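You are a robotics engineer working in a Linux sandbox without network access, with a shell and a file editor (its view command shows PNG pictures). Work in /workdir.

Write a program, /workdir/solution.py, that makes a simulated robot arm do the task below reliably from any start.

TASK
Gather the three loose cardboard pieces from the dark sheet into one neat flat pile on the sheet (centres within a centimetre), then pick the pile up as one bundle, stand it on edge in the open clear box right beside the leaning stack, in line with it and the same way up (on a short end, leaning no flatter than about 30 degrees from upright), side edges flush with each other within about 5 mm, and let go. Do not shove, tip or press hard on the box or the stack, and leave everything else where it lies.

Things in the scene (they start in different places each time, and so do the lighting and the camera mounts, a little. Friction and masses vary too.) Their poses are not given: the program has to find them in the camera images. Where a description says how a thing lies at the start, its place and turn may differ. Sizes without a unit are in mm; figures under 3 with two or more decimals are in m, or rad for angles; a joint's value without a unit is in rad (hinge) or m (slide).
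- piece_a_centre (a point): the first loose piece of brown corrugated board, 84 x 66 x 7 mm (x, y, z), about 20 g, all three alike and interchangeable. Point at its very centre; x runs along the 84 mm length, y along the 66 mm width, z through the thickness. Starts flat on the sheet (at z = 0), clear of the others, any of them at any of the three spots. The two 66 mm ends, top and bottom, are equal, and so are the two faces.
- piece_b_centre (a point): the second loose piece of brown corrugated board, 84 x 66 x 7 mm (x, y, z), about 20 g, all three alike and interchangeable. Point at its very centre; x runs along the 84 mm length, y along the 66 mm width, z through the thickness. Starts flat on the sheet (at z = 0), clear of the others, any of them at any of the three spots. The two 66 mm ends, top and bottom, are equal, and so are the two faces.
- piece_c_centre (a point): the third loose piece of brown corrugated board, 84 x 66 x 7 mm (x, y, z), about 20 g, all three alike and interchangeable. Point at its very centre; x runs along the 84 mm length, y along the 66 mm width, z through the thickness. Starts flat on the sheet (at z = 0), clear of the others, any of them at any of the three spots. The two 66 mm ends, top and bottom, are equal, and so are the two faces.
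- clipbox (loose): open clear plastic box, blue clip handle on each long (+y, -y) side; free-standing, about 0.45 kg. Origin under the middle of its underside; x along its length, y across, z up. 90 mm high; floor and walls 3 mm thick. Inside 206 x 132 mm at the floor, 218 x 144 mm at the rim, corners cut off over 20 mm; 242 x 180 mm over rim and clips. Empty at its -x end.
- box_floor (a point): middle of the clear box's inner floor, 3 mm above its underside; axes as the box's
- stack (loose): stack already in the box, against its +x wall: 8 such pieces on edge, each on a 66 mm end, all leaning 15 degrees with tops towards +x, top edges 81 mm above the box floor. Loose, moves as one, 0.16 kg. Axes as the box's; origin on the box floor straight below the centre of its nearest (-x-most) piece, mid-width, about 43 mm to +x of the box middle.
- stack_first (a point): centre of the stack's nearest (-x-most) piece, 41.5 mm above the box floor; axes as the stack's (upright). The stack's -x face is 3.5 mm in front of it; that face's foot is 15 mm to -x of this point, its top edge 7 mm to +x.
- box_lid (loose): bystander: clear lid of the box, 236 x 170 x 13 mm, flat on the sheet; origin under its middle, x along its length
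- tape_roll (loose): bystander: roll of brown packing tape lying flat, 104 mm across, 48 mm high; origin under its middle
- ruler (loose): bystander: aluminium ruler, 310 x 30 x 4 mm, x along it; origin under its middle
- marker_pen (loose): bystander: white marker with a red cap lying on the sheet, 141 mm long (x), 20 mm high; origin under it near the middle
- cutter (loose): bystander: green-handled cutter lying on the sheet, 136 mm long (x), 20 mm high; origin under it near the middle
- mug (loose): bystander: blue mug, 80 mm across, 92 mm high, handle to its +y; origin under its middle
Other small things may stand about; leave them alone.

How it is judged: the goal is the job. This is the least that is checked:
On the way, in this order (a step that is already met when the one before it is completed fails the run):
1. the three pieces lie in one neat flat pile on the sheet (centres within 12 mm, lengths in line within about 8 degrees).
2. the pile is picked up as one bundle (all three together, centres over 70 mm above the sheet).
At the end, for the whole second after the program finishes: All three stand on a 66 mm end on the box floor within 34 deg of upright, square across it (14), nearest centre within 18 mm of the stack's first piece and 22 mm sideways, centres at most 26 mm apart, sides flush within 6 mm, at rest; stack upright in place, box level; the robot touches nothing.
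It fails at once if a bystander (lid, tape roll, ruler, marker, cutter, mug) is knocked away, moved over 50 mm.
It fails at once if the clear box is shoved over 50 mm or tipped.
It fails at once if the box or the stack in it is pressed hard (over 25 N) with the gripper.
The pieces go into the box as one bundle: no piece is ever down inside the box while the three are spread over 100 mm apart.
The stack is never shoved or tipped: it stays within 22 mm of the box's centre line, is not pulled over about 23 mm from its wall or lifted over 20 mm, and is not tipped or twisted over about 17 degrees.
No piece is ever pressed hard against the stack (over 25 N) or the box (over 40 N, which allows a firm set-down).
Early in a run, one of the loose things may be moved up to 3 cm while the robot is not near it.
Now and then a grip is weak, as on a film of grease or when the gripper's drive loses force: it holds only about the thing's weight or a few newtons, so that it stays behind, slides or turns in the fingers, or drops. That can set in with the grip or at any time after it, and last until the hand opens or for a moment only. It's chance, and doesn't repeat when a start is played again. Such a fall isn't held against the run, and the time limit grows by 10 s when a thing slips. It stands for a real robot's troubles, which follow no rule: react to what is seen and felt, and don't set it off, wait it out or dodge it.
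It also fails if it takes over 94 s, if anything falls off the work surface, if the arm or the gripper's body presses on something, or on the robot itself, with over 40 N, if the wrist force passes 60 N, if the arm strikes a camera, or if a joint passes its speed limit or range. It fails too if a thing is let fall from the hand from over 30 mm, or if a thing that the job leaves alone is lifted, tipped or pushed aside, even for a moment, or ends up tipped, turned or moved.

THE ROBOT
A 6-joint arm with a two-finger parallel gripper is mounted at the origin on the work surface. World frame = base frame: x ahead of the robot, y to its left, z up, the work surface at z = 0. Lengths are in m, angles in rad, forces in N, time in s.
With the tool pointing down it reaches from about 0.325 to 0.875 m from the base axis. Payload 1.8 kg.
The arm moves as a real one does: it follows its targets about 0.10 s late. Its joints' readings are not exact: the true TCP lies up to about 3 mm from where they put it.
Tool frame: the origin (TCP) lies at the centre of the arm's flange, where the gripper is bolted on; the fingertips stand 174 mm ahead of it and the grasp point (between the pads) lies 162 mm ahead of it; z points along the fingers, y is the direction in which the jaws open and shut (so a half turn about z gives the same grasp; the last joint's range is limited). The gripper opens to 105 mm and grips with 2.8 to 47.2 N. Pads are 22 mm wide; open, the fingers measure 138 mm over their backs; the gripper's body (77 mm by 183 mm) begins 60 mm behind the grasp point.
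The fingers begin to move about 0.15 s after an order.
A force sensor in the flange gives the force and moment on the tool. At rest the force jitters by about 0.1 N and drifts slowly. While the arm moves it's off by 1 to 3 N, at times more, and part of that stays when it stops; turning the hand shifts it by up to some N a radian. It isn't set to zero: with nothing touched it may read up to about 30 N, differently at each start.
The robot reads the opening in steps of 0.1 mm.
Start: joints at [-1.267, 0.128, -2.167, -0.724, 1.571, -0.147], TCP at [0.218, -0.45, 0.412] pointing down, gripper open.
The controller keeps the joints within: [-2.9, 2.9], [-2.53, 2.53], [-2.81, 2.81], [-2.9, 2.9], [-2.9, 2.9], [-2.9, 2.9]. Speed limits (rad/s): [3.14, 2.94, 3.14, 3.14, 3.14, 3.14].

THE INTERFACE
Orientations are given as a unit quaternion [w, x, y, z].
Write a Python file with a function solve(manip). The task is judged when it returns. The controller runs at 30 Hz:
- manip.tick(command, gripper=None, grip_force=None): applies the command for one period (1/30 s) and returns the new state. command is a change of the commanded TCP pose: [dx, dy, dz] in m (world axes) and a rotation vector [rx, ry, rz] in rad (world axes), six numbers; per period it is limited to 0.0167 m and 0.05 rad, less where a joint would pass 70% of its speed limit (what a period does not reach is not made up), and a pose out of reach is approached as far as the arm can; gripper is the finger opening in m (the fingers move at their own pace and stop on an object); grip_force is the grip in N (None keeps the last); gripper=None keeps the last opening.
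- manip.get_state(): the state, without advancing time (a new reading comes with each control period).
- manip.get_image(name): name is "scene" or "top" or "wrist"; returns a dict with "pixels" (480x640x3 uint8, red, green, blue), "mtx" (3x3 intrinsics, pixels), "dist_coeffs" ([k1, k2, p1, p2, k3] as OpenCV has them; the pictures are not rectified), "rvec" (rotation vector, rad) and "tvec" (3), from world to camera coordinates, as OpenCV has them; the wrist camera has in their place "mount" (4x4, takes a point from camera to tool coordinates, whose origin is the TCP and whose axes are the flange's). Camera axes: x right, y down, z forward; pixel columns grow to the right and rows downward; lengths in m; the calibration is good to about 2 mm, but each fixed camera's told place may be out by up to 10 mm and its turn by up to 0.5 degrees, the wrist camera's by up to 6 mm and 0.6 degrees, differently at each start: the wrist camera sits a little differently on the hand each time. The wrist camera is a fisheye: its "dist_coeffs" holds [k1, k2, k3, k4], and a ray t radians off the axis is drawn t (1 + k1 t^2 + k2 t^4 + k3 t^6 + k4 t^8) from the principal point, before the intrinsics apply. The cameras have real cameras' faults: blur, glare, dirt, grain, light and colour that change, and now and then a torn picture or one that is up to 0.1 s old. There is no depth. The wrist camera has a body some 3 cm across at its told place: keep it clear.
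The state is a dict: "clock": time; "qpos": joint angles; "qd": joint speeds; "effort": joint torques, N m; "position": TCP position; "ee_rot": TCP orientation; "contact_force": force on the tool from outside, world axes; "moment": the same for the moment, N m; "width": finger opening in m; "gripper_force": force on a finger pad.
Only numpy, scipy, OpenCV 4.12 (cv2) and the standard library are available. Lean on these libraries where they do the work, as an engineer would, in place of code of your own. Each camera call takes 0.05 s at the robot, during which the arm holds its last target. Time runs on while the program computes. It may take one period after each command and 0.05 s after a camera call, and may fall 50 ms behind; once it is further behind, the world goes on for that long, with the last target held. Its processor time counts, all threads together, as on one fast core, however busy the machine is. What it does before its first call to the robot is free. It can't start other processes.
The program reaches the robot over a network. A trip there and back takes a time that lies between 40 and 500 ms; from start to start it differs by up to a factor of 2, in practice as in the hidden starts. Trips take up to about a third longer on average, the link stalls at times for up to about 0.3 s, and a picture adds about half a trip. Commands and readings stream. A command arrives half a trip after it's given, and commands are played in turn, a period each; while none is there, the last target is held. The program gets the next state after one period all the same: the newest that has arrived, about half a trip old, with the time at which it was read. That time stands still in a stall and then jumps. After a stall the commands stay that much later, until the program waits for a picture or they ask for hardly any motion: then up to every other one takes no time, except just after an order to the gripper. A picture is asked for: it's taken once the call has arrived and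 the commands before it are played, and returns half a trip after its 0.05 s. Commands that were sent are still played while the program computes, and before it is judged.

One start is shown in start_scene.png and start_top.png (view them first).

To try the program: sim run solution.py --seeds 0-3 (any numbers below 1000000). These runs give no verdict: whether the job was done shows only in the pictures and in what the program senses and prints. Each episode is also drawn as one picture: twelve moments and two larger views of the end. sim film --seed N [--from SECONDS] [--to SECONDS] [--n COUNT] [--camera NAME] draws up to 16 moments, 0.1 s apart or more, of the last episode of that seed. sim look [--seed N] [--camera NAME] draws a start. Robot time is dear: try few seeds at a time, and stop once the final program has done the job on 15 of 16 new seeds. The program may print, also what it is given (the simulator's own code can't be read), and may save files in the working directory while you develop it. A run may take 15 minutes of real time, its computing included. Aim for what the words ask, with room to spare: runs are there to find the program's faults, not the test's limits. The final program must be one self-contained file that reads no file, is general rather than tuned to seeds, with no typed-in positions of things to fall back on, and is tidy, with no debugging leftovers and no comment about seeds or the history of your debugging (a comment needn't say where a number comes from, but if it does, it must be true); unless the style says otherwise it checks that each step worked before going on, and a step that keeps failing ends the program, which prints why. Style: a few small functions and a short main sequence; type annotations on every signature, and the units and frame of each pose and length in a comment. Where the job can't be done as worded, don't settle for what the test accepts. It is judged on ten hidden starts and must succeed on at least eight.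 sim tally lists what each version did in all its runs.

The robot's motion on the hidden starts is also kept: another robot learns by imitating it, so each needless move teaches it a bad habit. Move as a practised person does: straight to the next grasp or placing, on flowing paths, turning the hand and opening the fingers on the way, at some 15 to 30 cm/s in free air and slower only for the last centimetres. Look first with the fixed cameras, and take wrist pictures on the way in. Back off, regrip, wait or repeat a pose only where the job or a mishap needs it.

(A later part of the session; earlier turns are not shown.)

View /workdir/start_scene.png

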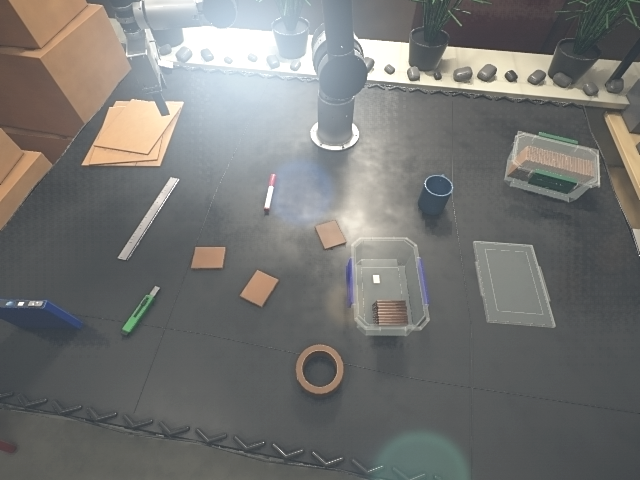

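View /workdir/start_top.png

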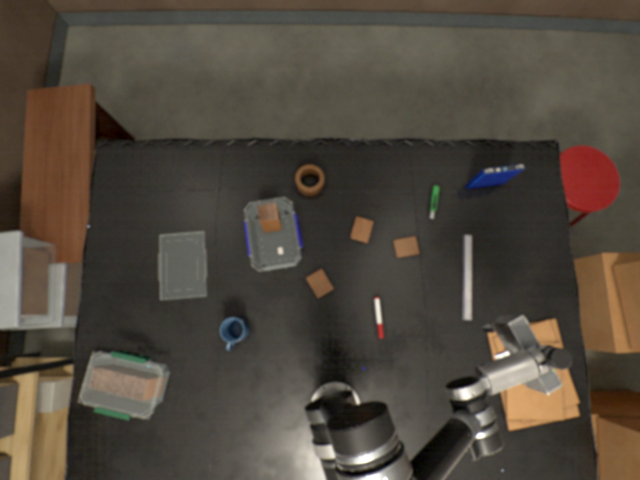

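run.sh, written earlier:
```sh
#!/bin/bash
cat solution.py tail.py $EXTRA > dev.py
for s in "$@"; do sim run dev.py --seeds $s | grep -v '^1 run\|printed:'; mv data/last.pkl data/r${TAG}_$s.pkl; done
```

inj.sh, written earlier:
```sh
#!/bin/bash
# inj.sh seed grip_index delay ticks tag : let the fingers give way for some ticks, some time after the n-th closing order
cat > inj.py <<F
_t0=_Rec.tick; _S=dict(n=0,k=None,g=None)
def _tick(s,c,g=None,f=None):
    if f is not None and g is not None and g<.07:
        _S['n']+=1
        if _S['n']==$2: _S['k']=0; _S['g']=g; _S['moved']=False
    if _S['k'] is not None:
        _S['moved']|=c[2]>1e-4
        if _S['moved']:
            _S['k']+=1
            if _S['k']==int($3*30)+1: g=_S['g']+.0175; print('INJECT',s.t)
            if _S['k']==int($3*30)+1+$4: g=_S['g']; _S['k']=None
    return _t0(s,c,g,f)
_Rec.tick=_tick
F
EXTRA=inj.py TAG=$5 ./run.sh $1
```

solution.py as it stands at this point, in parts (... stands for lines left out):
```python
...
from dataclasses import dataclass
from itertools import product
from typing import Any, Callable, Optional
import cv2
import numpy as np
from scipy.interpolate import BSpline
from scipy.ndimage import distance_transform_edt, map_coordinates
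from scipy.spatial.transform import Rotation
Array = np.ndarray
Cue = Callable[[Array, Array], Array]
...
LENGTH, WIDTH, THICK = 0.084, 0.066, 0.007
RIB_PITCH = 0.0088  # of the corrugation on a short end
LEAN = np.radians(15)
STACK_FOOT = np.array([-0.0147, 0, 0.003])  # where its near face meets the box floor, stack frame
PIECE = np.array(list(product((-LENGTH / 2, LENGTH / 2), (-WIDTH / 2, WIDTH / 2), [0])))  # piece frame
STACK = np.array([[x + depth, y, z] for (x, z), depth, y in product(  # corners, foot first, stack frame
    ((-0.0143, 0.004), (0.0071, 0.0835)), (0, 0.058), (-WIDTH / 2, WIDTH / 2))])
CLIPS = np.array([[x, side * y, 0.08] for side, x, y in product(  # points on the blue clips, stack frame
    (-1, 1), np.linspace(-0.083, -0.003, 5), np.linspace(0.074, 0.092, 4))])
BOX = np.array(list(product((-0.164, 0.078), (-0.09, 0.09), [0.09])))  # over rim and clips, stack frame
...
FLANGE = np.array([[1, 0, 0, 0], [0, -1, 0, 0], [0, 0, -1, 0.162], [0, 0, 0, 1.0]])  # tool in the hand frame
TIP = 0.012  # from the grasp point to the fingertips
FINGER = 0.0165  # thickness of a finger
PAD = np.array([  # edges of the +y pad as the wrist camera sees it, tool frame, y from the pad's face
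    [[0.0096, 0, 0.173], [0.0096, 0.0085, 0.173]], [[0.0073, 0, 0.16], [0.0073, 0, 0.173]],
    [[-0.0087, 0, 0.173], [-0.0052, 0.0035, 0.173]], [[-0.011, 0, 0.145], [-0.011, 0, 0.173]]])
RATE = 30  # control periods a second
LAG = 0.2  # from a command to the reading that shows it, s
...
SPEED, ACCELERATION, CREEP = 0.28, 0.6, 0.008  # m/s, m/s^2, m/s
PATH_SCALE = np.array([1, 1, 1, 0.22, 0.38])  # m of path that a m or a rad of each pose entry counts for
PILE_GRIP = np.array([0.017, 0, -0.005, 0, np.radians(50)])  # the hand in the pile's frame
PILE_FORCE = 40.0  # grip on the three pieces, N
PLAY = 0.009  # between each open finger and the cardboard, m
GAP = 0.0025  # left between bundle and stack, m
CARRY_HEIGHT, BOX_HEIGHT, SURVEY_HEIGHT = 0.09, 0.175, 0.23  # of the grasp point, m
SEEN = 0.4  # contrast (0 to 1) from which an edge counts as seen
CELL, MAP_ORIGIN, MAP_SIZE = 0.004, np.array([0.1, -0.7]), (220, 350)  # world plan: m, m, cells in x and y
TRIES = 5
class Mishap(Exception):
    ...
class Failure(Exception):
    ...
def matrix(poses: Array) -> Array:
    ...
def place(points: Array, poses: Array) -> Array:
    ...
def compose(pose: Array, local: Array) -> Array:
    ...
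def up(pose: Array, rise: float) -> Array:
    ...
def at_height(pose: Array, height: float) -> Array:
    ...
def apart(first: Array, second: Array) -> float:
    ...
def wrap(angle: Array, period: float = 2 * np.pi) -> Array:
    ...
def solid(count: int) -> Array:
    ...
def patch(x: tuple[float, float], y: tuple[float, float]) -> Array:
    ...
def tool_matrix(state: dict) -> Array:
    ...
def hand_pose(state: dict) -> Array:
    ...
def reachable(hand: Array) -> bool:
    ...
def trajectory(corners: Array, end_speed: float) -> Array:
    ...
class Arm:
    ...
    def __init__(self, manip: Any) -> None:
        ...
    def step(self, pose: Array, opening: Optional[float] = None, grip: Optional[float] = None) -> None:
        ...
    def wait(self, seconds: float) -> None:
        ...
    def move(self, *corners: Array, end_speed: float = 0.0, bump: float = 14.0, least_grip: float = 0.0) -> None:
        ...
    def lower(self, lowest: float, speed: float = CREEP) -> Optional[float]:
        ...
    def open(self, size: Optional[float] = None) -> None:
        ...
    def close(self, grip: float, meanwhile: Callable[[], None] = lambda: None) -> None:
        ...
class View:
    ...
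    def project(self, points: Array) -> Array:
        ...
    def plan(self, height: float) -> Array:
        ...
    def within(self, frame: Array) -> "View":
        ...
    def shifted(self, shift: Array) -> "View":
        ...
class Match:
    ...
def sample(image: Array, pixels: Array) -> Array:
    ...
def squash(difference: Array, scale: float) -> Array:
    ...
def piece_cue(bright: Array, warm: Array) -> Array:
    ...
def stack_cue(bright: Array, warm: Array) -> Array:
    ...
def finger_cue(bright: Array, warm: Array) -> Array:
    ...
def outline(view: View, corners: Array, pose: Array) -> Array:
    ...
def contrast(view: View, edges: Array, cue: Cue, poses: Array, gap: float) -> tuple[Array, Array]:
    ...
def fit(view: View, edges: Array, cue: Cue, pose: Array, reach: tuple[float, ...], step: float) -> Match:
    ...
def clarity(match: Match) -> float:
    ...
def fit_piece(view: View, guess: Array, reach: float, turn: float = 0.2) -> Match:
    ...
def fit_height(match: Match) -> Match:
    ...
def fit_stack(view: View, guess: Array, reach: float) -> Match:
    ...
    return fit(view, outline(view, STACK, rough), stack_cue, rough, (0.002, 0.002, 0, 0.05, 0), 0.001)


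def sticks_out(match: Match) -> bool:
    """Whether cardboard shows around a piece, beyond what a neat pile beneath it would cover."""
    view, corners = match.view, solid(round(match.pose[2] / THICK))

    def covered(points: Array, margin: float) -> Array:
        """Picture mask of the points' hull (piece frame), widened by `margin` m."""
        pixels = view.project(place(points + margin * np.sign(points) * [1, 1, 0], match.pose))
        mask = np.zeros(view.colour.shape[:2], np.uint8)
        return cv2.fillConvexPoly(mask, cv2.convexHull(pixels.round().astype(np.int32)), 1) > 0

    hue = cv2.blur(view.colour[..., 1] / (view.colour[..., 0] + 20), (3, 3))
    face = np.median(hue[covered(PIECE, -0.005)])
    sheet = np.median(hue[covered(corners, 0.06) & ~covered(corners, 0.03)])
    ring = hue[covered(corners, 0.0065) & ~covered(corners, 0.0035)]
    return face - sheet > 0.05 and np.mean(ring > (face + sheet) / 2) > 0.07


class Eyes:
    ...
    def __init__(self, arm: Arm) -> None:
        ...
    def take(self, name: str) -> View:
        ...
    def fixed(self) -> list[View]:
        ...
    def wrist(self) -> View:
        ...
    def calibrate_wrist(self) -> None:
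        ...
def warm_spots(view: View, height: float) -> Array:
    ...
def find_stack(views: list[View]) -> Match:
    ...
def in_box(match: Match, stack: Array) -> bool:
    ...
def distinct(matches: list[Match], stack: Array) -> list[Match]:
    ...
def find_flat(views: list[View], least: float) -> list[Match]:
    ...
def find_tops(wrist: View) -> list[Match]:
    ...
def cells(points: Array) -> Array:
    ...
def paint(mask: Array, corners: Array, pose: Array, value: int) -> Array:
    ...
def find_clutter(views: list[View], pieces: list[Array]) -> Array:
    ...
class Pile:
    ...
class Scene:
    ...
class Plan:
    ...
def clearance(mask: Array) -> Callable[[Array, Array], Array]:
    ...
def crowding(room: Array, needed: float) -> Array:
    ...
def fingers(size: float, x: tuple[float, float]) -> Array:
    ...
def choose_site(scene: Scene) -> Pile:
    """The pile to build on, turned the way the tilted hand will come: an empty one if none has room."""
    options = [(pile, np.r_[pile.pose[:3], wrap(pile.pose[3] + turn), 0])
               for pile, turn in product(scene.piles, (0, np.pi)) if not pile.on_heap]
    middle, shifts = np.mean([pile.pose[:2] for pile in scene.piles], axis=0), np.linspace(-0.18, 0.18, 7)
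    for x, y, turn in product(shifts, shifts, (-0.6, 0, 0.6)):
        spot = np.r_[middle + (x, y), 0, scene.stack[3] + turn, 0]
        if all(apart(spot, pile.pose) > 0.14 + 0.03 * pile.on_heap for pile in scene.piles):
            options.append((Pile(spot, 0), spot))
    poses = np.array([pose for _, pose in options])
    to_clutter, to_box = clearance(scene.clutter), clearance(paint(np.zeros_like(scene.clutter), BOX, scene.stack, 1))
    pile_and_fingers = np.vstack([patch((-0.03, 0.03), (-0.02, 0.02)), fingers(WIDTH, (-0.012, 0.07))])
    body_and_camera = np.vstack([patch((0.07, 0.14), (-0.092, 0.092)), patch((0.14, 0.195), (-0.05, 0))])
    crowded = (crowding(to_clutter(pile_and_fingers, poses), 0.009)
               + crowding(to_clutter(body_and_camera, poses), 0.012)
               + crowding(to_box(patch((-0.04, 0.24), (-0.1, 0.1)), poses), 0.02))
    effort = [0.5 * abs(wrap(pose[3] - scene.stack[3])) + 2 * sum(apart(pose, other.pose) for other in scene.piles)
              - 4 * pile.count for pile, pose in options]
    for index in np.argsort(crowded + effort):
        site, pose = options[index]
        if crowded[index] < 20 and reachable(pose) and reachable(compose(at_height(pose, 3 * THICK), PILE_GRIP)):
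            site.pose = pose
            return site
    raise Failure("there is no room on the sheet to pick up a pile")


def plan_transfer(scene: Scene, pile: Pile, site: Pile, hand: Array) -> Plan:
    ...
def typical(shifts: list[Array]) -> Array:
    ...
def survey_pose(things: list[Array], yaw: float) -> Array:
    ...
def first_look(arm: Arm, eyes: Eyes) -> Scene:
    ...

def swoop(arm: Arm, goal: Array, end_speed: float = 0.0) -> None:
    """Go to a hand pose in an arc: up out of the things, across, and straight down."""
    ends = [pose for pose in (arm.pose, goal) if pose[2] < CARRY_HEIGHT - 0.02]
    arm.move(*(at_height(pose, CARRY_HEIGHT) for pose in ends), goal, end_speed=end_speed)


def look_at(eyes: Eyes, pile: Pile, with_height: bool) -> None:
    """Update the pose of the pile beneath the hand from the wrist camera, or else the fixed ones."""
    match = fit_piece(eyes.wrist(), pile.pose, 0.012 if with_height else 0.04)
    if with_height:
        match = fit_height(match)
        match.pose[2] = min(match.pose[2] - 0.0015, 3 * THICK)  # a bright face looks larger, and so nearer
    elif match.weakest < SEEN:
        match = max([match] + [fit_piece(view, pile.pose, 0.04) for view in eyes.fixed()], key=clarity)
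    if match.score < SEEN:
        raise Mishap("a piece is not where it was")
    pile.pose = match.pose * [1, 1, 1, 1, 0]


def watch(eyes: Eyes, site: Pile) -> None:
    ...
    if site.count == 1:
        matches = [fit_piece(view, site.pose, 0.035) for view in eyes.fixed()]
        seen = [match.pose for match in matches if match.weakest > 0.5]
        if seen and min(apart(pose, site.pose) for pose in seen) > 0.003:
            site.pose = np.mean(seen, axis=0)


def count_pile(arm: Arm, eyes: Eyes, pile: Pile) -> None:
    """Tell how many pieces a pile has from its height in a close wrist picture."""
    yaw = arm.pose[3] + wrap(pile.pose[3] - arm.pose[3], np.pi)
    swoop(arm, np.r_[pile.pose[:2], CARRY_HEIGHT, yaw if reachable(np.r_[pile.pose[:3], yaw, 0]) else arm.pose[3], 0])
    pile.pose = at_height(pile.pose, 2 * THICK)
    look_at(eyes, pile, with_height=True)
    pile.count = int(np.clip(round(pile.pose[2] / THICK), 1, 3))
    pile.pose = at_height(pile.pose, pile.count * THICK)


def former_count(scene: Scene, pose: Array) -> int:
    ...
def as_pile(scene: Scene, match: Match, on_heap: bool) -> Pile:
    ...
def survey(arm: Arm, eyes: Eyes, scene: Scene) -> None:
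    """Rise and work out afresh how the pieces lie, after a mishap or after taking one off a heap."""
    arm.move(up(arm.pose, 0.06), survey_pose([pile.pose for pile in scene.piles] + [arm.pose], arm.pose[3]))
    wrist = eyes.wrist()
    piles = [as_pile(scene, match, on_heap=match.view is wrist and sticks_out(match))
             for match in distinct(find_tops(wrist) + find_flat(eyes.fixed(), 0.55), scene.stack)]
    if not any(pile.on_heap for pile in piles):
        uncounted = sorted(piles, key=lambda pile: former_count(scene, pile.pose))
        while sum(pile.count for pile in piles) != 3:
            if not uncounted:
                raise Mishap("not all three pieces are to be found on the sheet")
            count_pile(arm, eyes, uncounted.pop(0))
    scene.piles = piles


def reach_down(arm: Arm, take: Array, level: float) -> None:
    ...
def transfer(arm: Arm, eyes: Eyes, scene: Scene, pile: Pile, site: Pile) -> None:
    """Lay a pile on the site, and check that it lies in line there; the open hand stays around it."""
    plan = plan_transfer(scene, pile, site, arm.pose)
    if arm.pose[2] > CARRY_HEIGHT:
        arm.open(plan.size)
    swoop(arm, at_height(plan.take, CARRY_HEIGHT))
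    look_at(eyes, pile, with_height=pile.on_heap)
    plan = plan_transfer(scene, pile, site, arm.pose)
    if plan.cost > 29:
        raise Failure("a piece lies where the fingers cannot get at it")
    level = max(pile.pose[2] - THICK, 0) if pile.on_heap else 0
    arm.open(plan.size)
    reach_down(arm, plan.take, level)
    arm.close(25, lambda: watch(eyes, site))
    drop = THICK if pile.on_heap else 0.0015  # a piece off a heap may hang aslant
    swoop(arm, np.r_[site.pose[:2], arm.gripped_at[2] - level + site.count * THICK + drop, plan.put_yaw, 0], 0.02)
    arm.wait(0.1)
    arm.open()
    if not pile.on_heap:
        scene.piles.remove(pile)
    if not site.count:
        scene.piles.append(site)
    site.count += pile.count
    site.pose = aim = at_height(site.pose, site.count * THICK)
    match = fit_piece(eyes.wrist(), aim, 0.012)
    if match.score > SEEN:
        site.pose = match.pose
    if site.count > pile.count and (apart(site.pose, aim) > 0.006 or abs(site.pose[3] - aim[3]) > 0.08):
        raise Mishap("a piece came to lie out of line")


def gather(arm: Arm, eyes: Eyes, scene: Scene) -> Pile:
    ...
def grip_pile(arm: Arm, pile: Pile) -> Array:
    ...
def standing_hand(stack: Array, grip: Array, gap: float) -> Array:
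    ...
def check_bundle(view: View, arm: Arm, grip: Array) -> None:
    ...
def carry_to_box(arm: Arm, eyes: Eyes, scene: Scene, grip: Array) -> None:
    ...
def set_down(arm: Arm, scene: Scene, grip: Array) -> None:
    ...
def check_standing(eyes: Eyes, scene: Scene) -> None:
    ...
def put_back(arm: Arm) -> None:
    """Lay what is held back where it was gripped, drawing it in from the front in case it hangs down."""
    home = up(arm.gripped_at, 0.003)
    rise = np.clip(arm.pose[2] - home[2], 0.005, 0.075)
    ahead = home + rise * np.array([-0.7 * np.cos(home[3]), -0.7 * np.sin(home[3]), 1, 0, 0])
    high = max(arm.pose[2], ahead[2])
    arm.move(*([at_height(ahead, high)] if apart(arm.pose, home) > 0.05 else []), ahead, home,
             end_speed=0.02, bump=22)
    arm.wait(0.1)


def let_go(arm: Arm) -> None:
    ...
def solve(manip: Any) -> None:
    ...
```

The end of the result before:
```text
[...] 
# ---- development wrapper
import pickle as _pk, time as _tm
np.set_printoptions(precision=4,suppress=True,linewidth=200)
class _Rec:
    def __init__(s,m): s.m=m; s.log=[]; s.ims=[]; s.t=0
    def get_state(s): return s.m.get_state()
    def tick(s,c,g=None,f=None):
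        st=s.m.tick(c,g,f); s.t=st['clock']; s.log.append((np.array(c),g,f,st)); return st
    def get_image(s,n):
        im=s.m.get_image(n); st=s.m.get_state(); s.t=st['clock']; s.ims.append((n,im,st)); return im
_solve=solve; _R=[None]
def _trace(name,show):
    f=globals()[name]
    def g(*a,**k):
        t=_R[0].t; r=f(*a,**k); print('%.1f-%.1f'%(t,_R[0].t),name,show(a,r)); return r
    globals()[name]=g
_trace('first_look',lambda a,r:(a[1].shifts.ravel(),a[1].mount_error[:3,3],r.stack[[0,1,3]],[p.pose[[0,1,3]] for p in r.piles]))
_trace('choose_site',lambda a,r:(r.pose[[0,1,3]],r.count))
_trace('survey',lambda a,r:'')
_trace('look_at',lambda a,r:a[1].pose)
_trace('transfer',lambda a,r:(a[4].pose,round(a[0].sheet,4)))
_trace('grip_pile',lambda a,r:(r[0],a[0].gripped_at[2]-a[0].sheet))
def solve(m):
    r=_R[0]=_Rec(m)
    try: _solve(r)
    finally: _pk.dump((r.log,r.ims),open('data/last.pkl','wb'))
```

```bash
cd /workdir && cat > t8.py <<'E'
import numpy as np
exec(open('solution.py').read())
def parts(hand):
    frame = matrix(hand)
    knuckle = frame[:3, 3] + 0.204 * frame[:3, 2]
    bearing = np.arctan2(knuckle[1], knuckle[0]) - np.arcsin(0.073 / np.hypot(*knuckle[:2]))
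    across = np.array([-np.sin(bearing), np.cos(bearing), 0])
    link = np.cross(across, frame[:3, 2])
    wrist = knuckle - 0.204 * link / np.linalg.norm(link) - 0.073 * across
    return np.linalg.norm(wrist - [0, 0, 0.277]), wrist[2], hand[3]-bearing
p=np.array([.45,-.03,.014,-.32,0])
print(parts(p),parts(compose(at_height(p,.021),PILE_GRIP)))
E
python t8.py; ./run.sh 7 | sed 's/np.float64//g;s/array//g'
```

```text
(np.float64(0.2481671081832581), np.float64(0.21799999999999997), np.float64(-0.09085365453125371)) (np.float64(0.4853677442233037), np.float64(0.303263585504125), np.float64(-0.06536645808693986))
seed 7: ran (36.09 s, 0.28 s of it while the program computed)
  peaks (forces smoothed over 0.04 s; joint_speed as a share of its limit): {'wrist_N': 17.23, 'joint_speed': 0.41}
    0.0-2.9 first_look (([ 0.0068, -0.0039,  0.0003,  0.0031]), ([-0.0009, -0.0003, -0.0006]), ([0.5678, 0.2519, 0.5981]), [([ 0.454 , -0.0337, -0.3125]), ([ 0.4408, -0.245 , -0.2875]), ([ 0.631 , -0.1465, -0.1313])])
    2.9-2.9 choose_site (([ 0.454 , -0.0337, -0.3125]), 1)
    4.2-4.6 look_at [ 0.4413 -0.2445  0.007  -0.2906  0.    ]
    2.9-9.5 transfer (([ 0.4771, -0.0262,  0.014 , -0.3094,  0.    ]), (0.0004))
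    9.5-9.5 choose_site (([ 0.4941, -0.2064,  0.5981]), 0)
    10.8-11.2 look_at [ 0.6309 -0.1459  0.007  -0.1437  0.    ]
    9.5-15.7 transfer (([ 0.4956, -0.207 ,  0.007 ,  0.6075,  0.    ]), (0.0004))
    15.7-15.7 choose_site (([ 0.4956, -0.207 ,  0.6075]), 1)
    17.3-17.6 look_at [ 0.4771 -0.0256  0.014  -0.3063  0.    ]
    15.7-23.0 transfer (([ 0.4956, -0.2069,  0.021 ,  0.6044,  0.    ]), (0.0004))
    23.0-23.0 choose_site (([ 0.4956, -0.2069,  0.6044]), 3)
    23.0-27.5 grip_pile ((0.01680994974530674), (0.01602721394904515))
    Done: the bundle stands against the stack.
seed 7 drawn, picture: /workdir/pics/film_46_7.png
```

```bash
cd /workdir && cat > dump.py <<'E'
_cs=choose_site; _SC=[]
def choose_site(scene):
    import copy
    _SC.append((scene.stack.copy(),[(p.pose.copy(),p.count) for p in scene.piles],scene.clutter)); _pk.dump(_SC,open('data/sc.pkl','wb'))
    return _cs(scene)
E
cat > t8.py <<'E'
import numpy as np,pickle
exec(open('solution.py').read())
log,ims=pickle.load(open('data/r_7.pkl','rb'))
class M:
    def __init__(s): s.i=0; s.st=ims[0][2]
    def get_state(s): return s.st
    def tick(s,*a): return s.st
    def get_image(s,n):
        n2,im,s.st=ims[s.i]; s.i+=1; assert n==n2; return im
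m=M(); arm=Arm(m); arm.move=lambda *a,**k:None; eyes=Eyes(arm); scene=first_look(arm,eyes)
to_clutter, to_box = clearance(scene.clutter), clearance(paint(np.zeros_like(scene.clutter), BOX, scene.stack, 1))
pile_and_fingers = np.vstack([patch((-0.03, 0.03), (-0.02, 0.02)), fingers(WIDTH, (-0.012, 0.07))])
body_and_camera = np.vstack([patch((0.07, 0.14), (-0.092, 0.092)), patch((0.14, 0.195), (-0.05, 0))])
poses=np.array([[.454,-.0337,0,-.3125,0],[.4771,-.0262,0,-.3094,0]])
print(to_clutter(pile_and_fingers,poses),to_clutter(body_and_camera,poses),to_box(patch((-0.04, 0.24), (-0.1, 0.1)), poses))
v=np.repeat(scene.clutter[...,None]*120,3,2).astype(np.uint8)
for c in cells(place(np.vstack([pile_and_fingers,body_and_camera]),poses[1])): v[int(round(c[1])),int(round(c[0]))]=(0,0,255)
v=cv2.resize(v[::-1],None,fx=2,fy=2,interpolation=0)
top=[im for n,im,_ in ims if n=='top'][0]['pixels'][...,::-1]
out=np.zeros((700,1080,3),np.uint8); out[:,:440]=v; out[:480,440:]=top; cv2.imwrite('m.png',out)
E
python t8.py
```

View /workdir/m.png

```text
[0.06280914 0.05084431] [0.06853108 0.04553488] [0.02129661 0.00781417]
```

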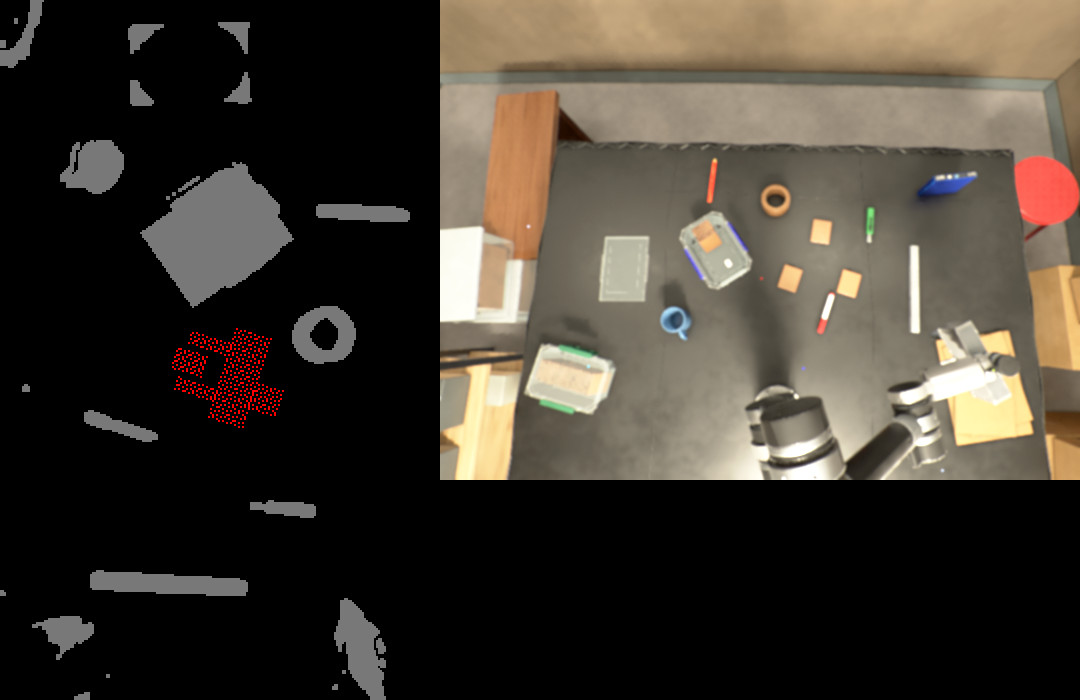

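```bash
cd /workdir && cp solution.py sol_before.py && python - <<'E'
s=open('solution.py').read()
def rep(a,b):
    global s
    assert s.count(a)==1,a
    s=s.replace(a,b)
rep("crowding(to_box(patch((-0.04, 0.24), (-0.1, 0.1)), poses), 0.02))","crowding(to_box(patch((-0.04, 0.24), (-0.092, 0.092)), poses), 0.022))")
rep("- 4 * pile.count for pile","- 4 * pile.count ** 2 for pile")
rep("crowded[index] < 20 and","crowded[index] < 17 and")
rep('''    def covered(points: Array, margin: float) -> Array:
        """Picture mask of the points' hull (piece frame), widened by `margin` m."""
        pixels = view.project(place(points + margin * np.sign(points) * [1, 1, 0], match.pose))''',
'''    def covered(points: Array, margin: float) -> Array:
        """Picture mask of the points' hull (piece frame), widened by `margin` m; more across, as a grip squares it."""
        pixels = view.project(place(points + margin * np.sign(points) * [1, 1.6, 0], match.pose))''')
rep("face = np.median(hue[covered(PIECE, -0.005)])","face = np.median(hue[covered(PIECE, -0.004)])")
rep("covered(corners, 0.06) & ~covered(corners, 0.03)","covered(corners, 0.05) & ~covered(corners, 0.025)")
rep('''def look_at(eyes: Eyes, pile: Pile, with_height: bool) -> None:
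    """Update the pose of the pile beneath the hand from the wrist camera, or else the fixed ones."""
    match = fit_piece(eyes.wrist(), pile.pose, 0.012 if with_height else 0.04)
    if with_height:
        match = fit_height(match)
        match.pose[2] = min(match.pose[2] - 0.0015, 3 * THICK)  # a bright face looks larger, and so nearer
''','''def look_at(eyes: Eyes, pile: Pile, highest: Optional[float] = None) -> None:
    """Update the pose of the pile beneath the hand; its height too if that may be anything up to `highest` m."""
    match = fit_piece(eyes.wrist(), pile.pose, 0.012 if highest else 0.04)
    if highest:
        match = fit_height(match)
        match.pose[2] = min(match.pose[2] - 0.0015, highest)  # a bright face looks larger, and so nearer
''')
rep('''def count_pile(arm: Arm, eyes: Eyes, pile: Pile) -> None:
    """Tell how many pieces a pile has from its height in a close wrist picture."""''','''def count_pile(arm: Arm, eyes: Eyes, pile: Pile, most: int) -> None:
    """Tell how many pieces a pile has, up to `most`, from its height in a close wrist picture."""''')
rep('''    look_at(eyes, pile, with_height=True)
    pile.count = int(np.clip(round(pile.pose[2] / THICK), 1, 3))''','''    look_at(eyes, pile, most * THICK)
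    pile.count = max(round(pile.pose[2] / THICK), 1)''')
rep("count_pile(arm, eyes, uncounted.pop(0))","count_pile(arm, eyes, uncounted.pop(0), 4 - len(piles))")
rep("    look_at(eyes, pile, with_height=pile.on_heap)\n","    elsewhere = sum(other.count for other in scene.piles if apart(other.pose, pile.pose) > LENGTH + 0.02)\n    look_at(eyes, pile, (3 - elsewhere) * THICK if pile.on_heap else None)\n")
rep("    arm.wait(0.1)\n    arm.open()\n    if not pile.on_heap","    arm.wait(0.17)\n    arm.open()\n    if not pile.on_heap")
open('solution.py','w').write(s)
E
awk 'length>120' solution.py; grep -n "sticks_out\|look_at\|count_pile" t[3-7].py; cat t7.py | head -40
./run.sh 7 | sed 's/np.float64//g;s/array//g'; ./inj.sh 2 2 0.7 8 d| sed 's/np.float64//g;s/array//g'
```

```text
t4.py:7:    for m in T: print('  ',m.pose*[1e3,1e3,1e3,57,57],round(m.score,2),round(m.weakest,2),V.index(m.view) if 0 else m.view.lens[0,0],sticks_out(m))
t4.py:22:    print(s,round(t1-t0,2),round(t3-t2,2),round((time.process_time()-t3)/2,2),[round(m.weakest,2) for m in P],[sticks_out(m) for m in P].count(True),site.pose,site.count,[(round(g[0][3],2),g[1]) for g in G])
from t3 import *
def frac(match,a,b):
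    view, corners = match.view, solid(round(match.pose[2] / THICK))
    def covered(points, margin):
        pixels = view.project(place(points + margin * np.sign(points) * [1, 1, 0], match.pose))
        return cv2.fillConvexPoly(np.zeros(view.colour.shape[:2], np.uint8), cv2.convexHull((pixels*16).round().astype(np.int32)), 1,8,4) > 0
    hue = cv2.blur(view.colour[..., 1] / (view.colour[..., 0] + 20), (3, 3))
    face = np.median(hue[covered(PIECE, -0.005)]); sheet = np.median(hue[covered(corners, 0.06) & ~covered(corners, 0.03)])
    return round(float(np.mean(hue[covered(corners, b) & ~covered(corners, a)] > (face + sheet) / 2)),2)
tiles=[]
for t in 'b_4 c_12 d_2 e_9 _9 a_1 e_3 _0 _15'.split():
    log,ims=pickle.load(open(f'data/r{t}.pkl','rb')); me=mount(ims)
    for r in [r for r in ims[1:] if r[0]=='wrist' and hand_pose(r[2])[2]>.21][(t not in('_0',)):][:3]:
        v=wview(r,me,.0004)
        for m in distinct(find_tops(v),np.array([9,9,0,0,0.])):
            f=[frac(m,*x) for x in((.005,.01),(.003,.007),(.003,.005),(.002,.005))]
            c=v.project(m.pose[:3]); img=cv2.resize(cv2.getRectSubPix(v.px,(160,160),tuple(map(float,c)))[...,::-1],None,fx=2,fy=2)
            tiles.append(cv2.putText(img,f'{t} {m.pose[2]*1e3:.0f} {f}',(2,15),0,.5,(0,255,0),1))
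while len(tiles)%6: tiles.append(0*tiles[0])
cv2.imwrite('m.png',np.vstack([np.hstack(tiles[i:i+6]) for i in range(0,len(tiles),6)]))
seed 7: ran (26.33 s, 0.25 s of it while the program computed)
  peaks (forces smoothed over 0.04 s; joint_speed as a share of its limit): {'wrist_N': 17.5, 'joint_speed': 0.48}
    0.0-2.9 first_look (([ 0.0069, -0.0039,  0.0004,  0.0031]), ([-0.0009, -0.0003, -0.0006]), ([0.5688, 0.2519, 0.5981]), [([ 0.4542, -0.0337, -0.3125]), ([ 0.4408, -0.245 , -0.2875]), ([ 0.63  , -0.1445, -0.1313])])
    2.9-2.9 choose_site (([ 0.4542, -0.0337, -0.3125]), 1)
    4.2-4.5 look_at [ 0.4413 -0.2445  0.007  -0.2875  0.    ]
    2.9-9.6 transfer (([ 0.4777, -0.0261,  0.014 , -0.3062,  0.    ]), (0.0004))
    9.6-9.6 choose_site (([ 0.4777, -0.0261, -0.3062]), 2)
    10.8-11.2 look_at [ 0.6309 -0.1459  0.007  -0.1437  0.    ]
    9.6-15.7 transfer (([ 0.4791, -0.027 ,  0.021 , -0.3   ,  0.    ]), (0.0004))
    15.7-15.7 choose_site (([ 0.4791, -0.027 , -0.3   ]), 3)
    15.7-18.3 grip_pile ((0.016355809397228062), (0.016254987087445303))
    Done: the bundle stands against the stack.
seed 7 drawn, picture: /workdir/pics/film_47_7.png
seed 2: ran (59.28 s, 2.92 s of it while the program computed)
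  peaks (forces smoothed over 0.04 s; joint_speed as a share of its limit): {'wrist_N': 13.25, 'joint_speed': 0.44}
    0.0-2.9 first_look (([ 0.0003, -0.0108, -0.0087, -0.0013]), ([-0.0044,  0.0021,  0.0016]), ([0.5925, 0.2447, 0.5359]), [([ 0.462 , -0.2257, -1.525 ]), ([ 0.611 , -0.1352, -0.5   ]), ([ 0.4413, -0.0642, -0.3688])])
    2.9-2.9 choose_site (([ 0.4413, -0.0642, -0.3687]), 1)
    4.3-4.7 look_at [ 0.6101 -0.1316  0.007  -0.5031  0.    ]
    2.9-9.7 transfer (([ 0.4414, -0.0649,  0.014 , -0.3719,  0.    ]), (0.0002))
    9.7-9.7 choose_site (([ 0.4414, -0.0649, -0.3719]), 2)
    11.4-11.7 look_at [ 0.4631 -0.2245  0.007  -1.5281  0.    ]
    INJECT 14.3
    Try 1: the cardboard slipped out of the fingers.
    15.2-17.3 survey 
    17.3-17.3 choose_site (([ 0.3877, -0.2952, -0.0641]), 0)
    19.0-19.5 look_at [ 0.4417 -0.0636  0.012  -0.3766 -0.    ]
    17.3-23.8 transfer (([ 0.3876, -0.2955,  0.007 , -0.061 ,  0.    ]), (0.0002))
    23.8-26.4 survey 
    26.4-26.4 choose_site (([ 0.3851, -0.2946, -0.0609]), 1)
    27.9-28.3 look_at [ 0.4542 -0.1619  0.0083 -1.0188  0.    ]
    26.4-32.7 transfer (([ 0.3873, -0.2973,  0.014 , -0.0672,  0.    ]), (0.0002))
    32.7-35.2 survey 
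    35.2-35.2 choose_site (([ 0.3848, -0.2967, -0.0609]), 2)
    37.0-37.4 look_at [ 0.4403 -0.0642  0.007  -0.3719  0.    ]
    Try 2: the cardboard slipped out of the fingers.
    39.9-42.2 survey 
    42.2-42.2 choose_site (([ 0.39  , -0.2967, -0.0562]), 2)
    43.4-43.7 look_at [ 0.4416 -0.064   0.007  -0.3703  0.    ]
    42.2-47.9 transfer (([ 0.3905, -0.2975,  0.021 , -0.0656,  0.    ]), (0.0002))
    47.9-47.9 choose_site (([ 0.3905, -0.2975, -0.0656]), 3)
    47.9-50.6 grip_pile ((0.016354534964458812), (0.01586481033007323))
    Done: the bundle stands against the stack.
seed 2 drawn, picture: /workdir/pics/film_48_2.png
```

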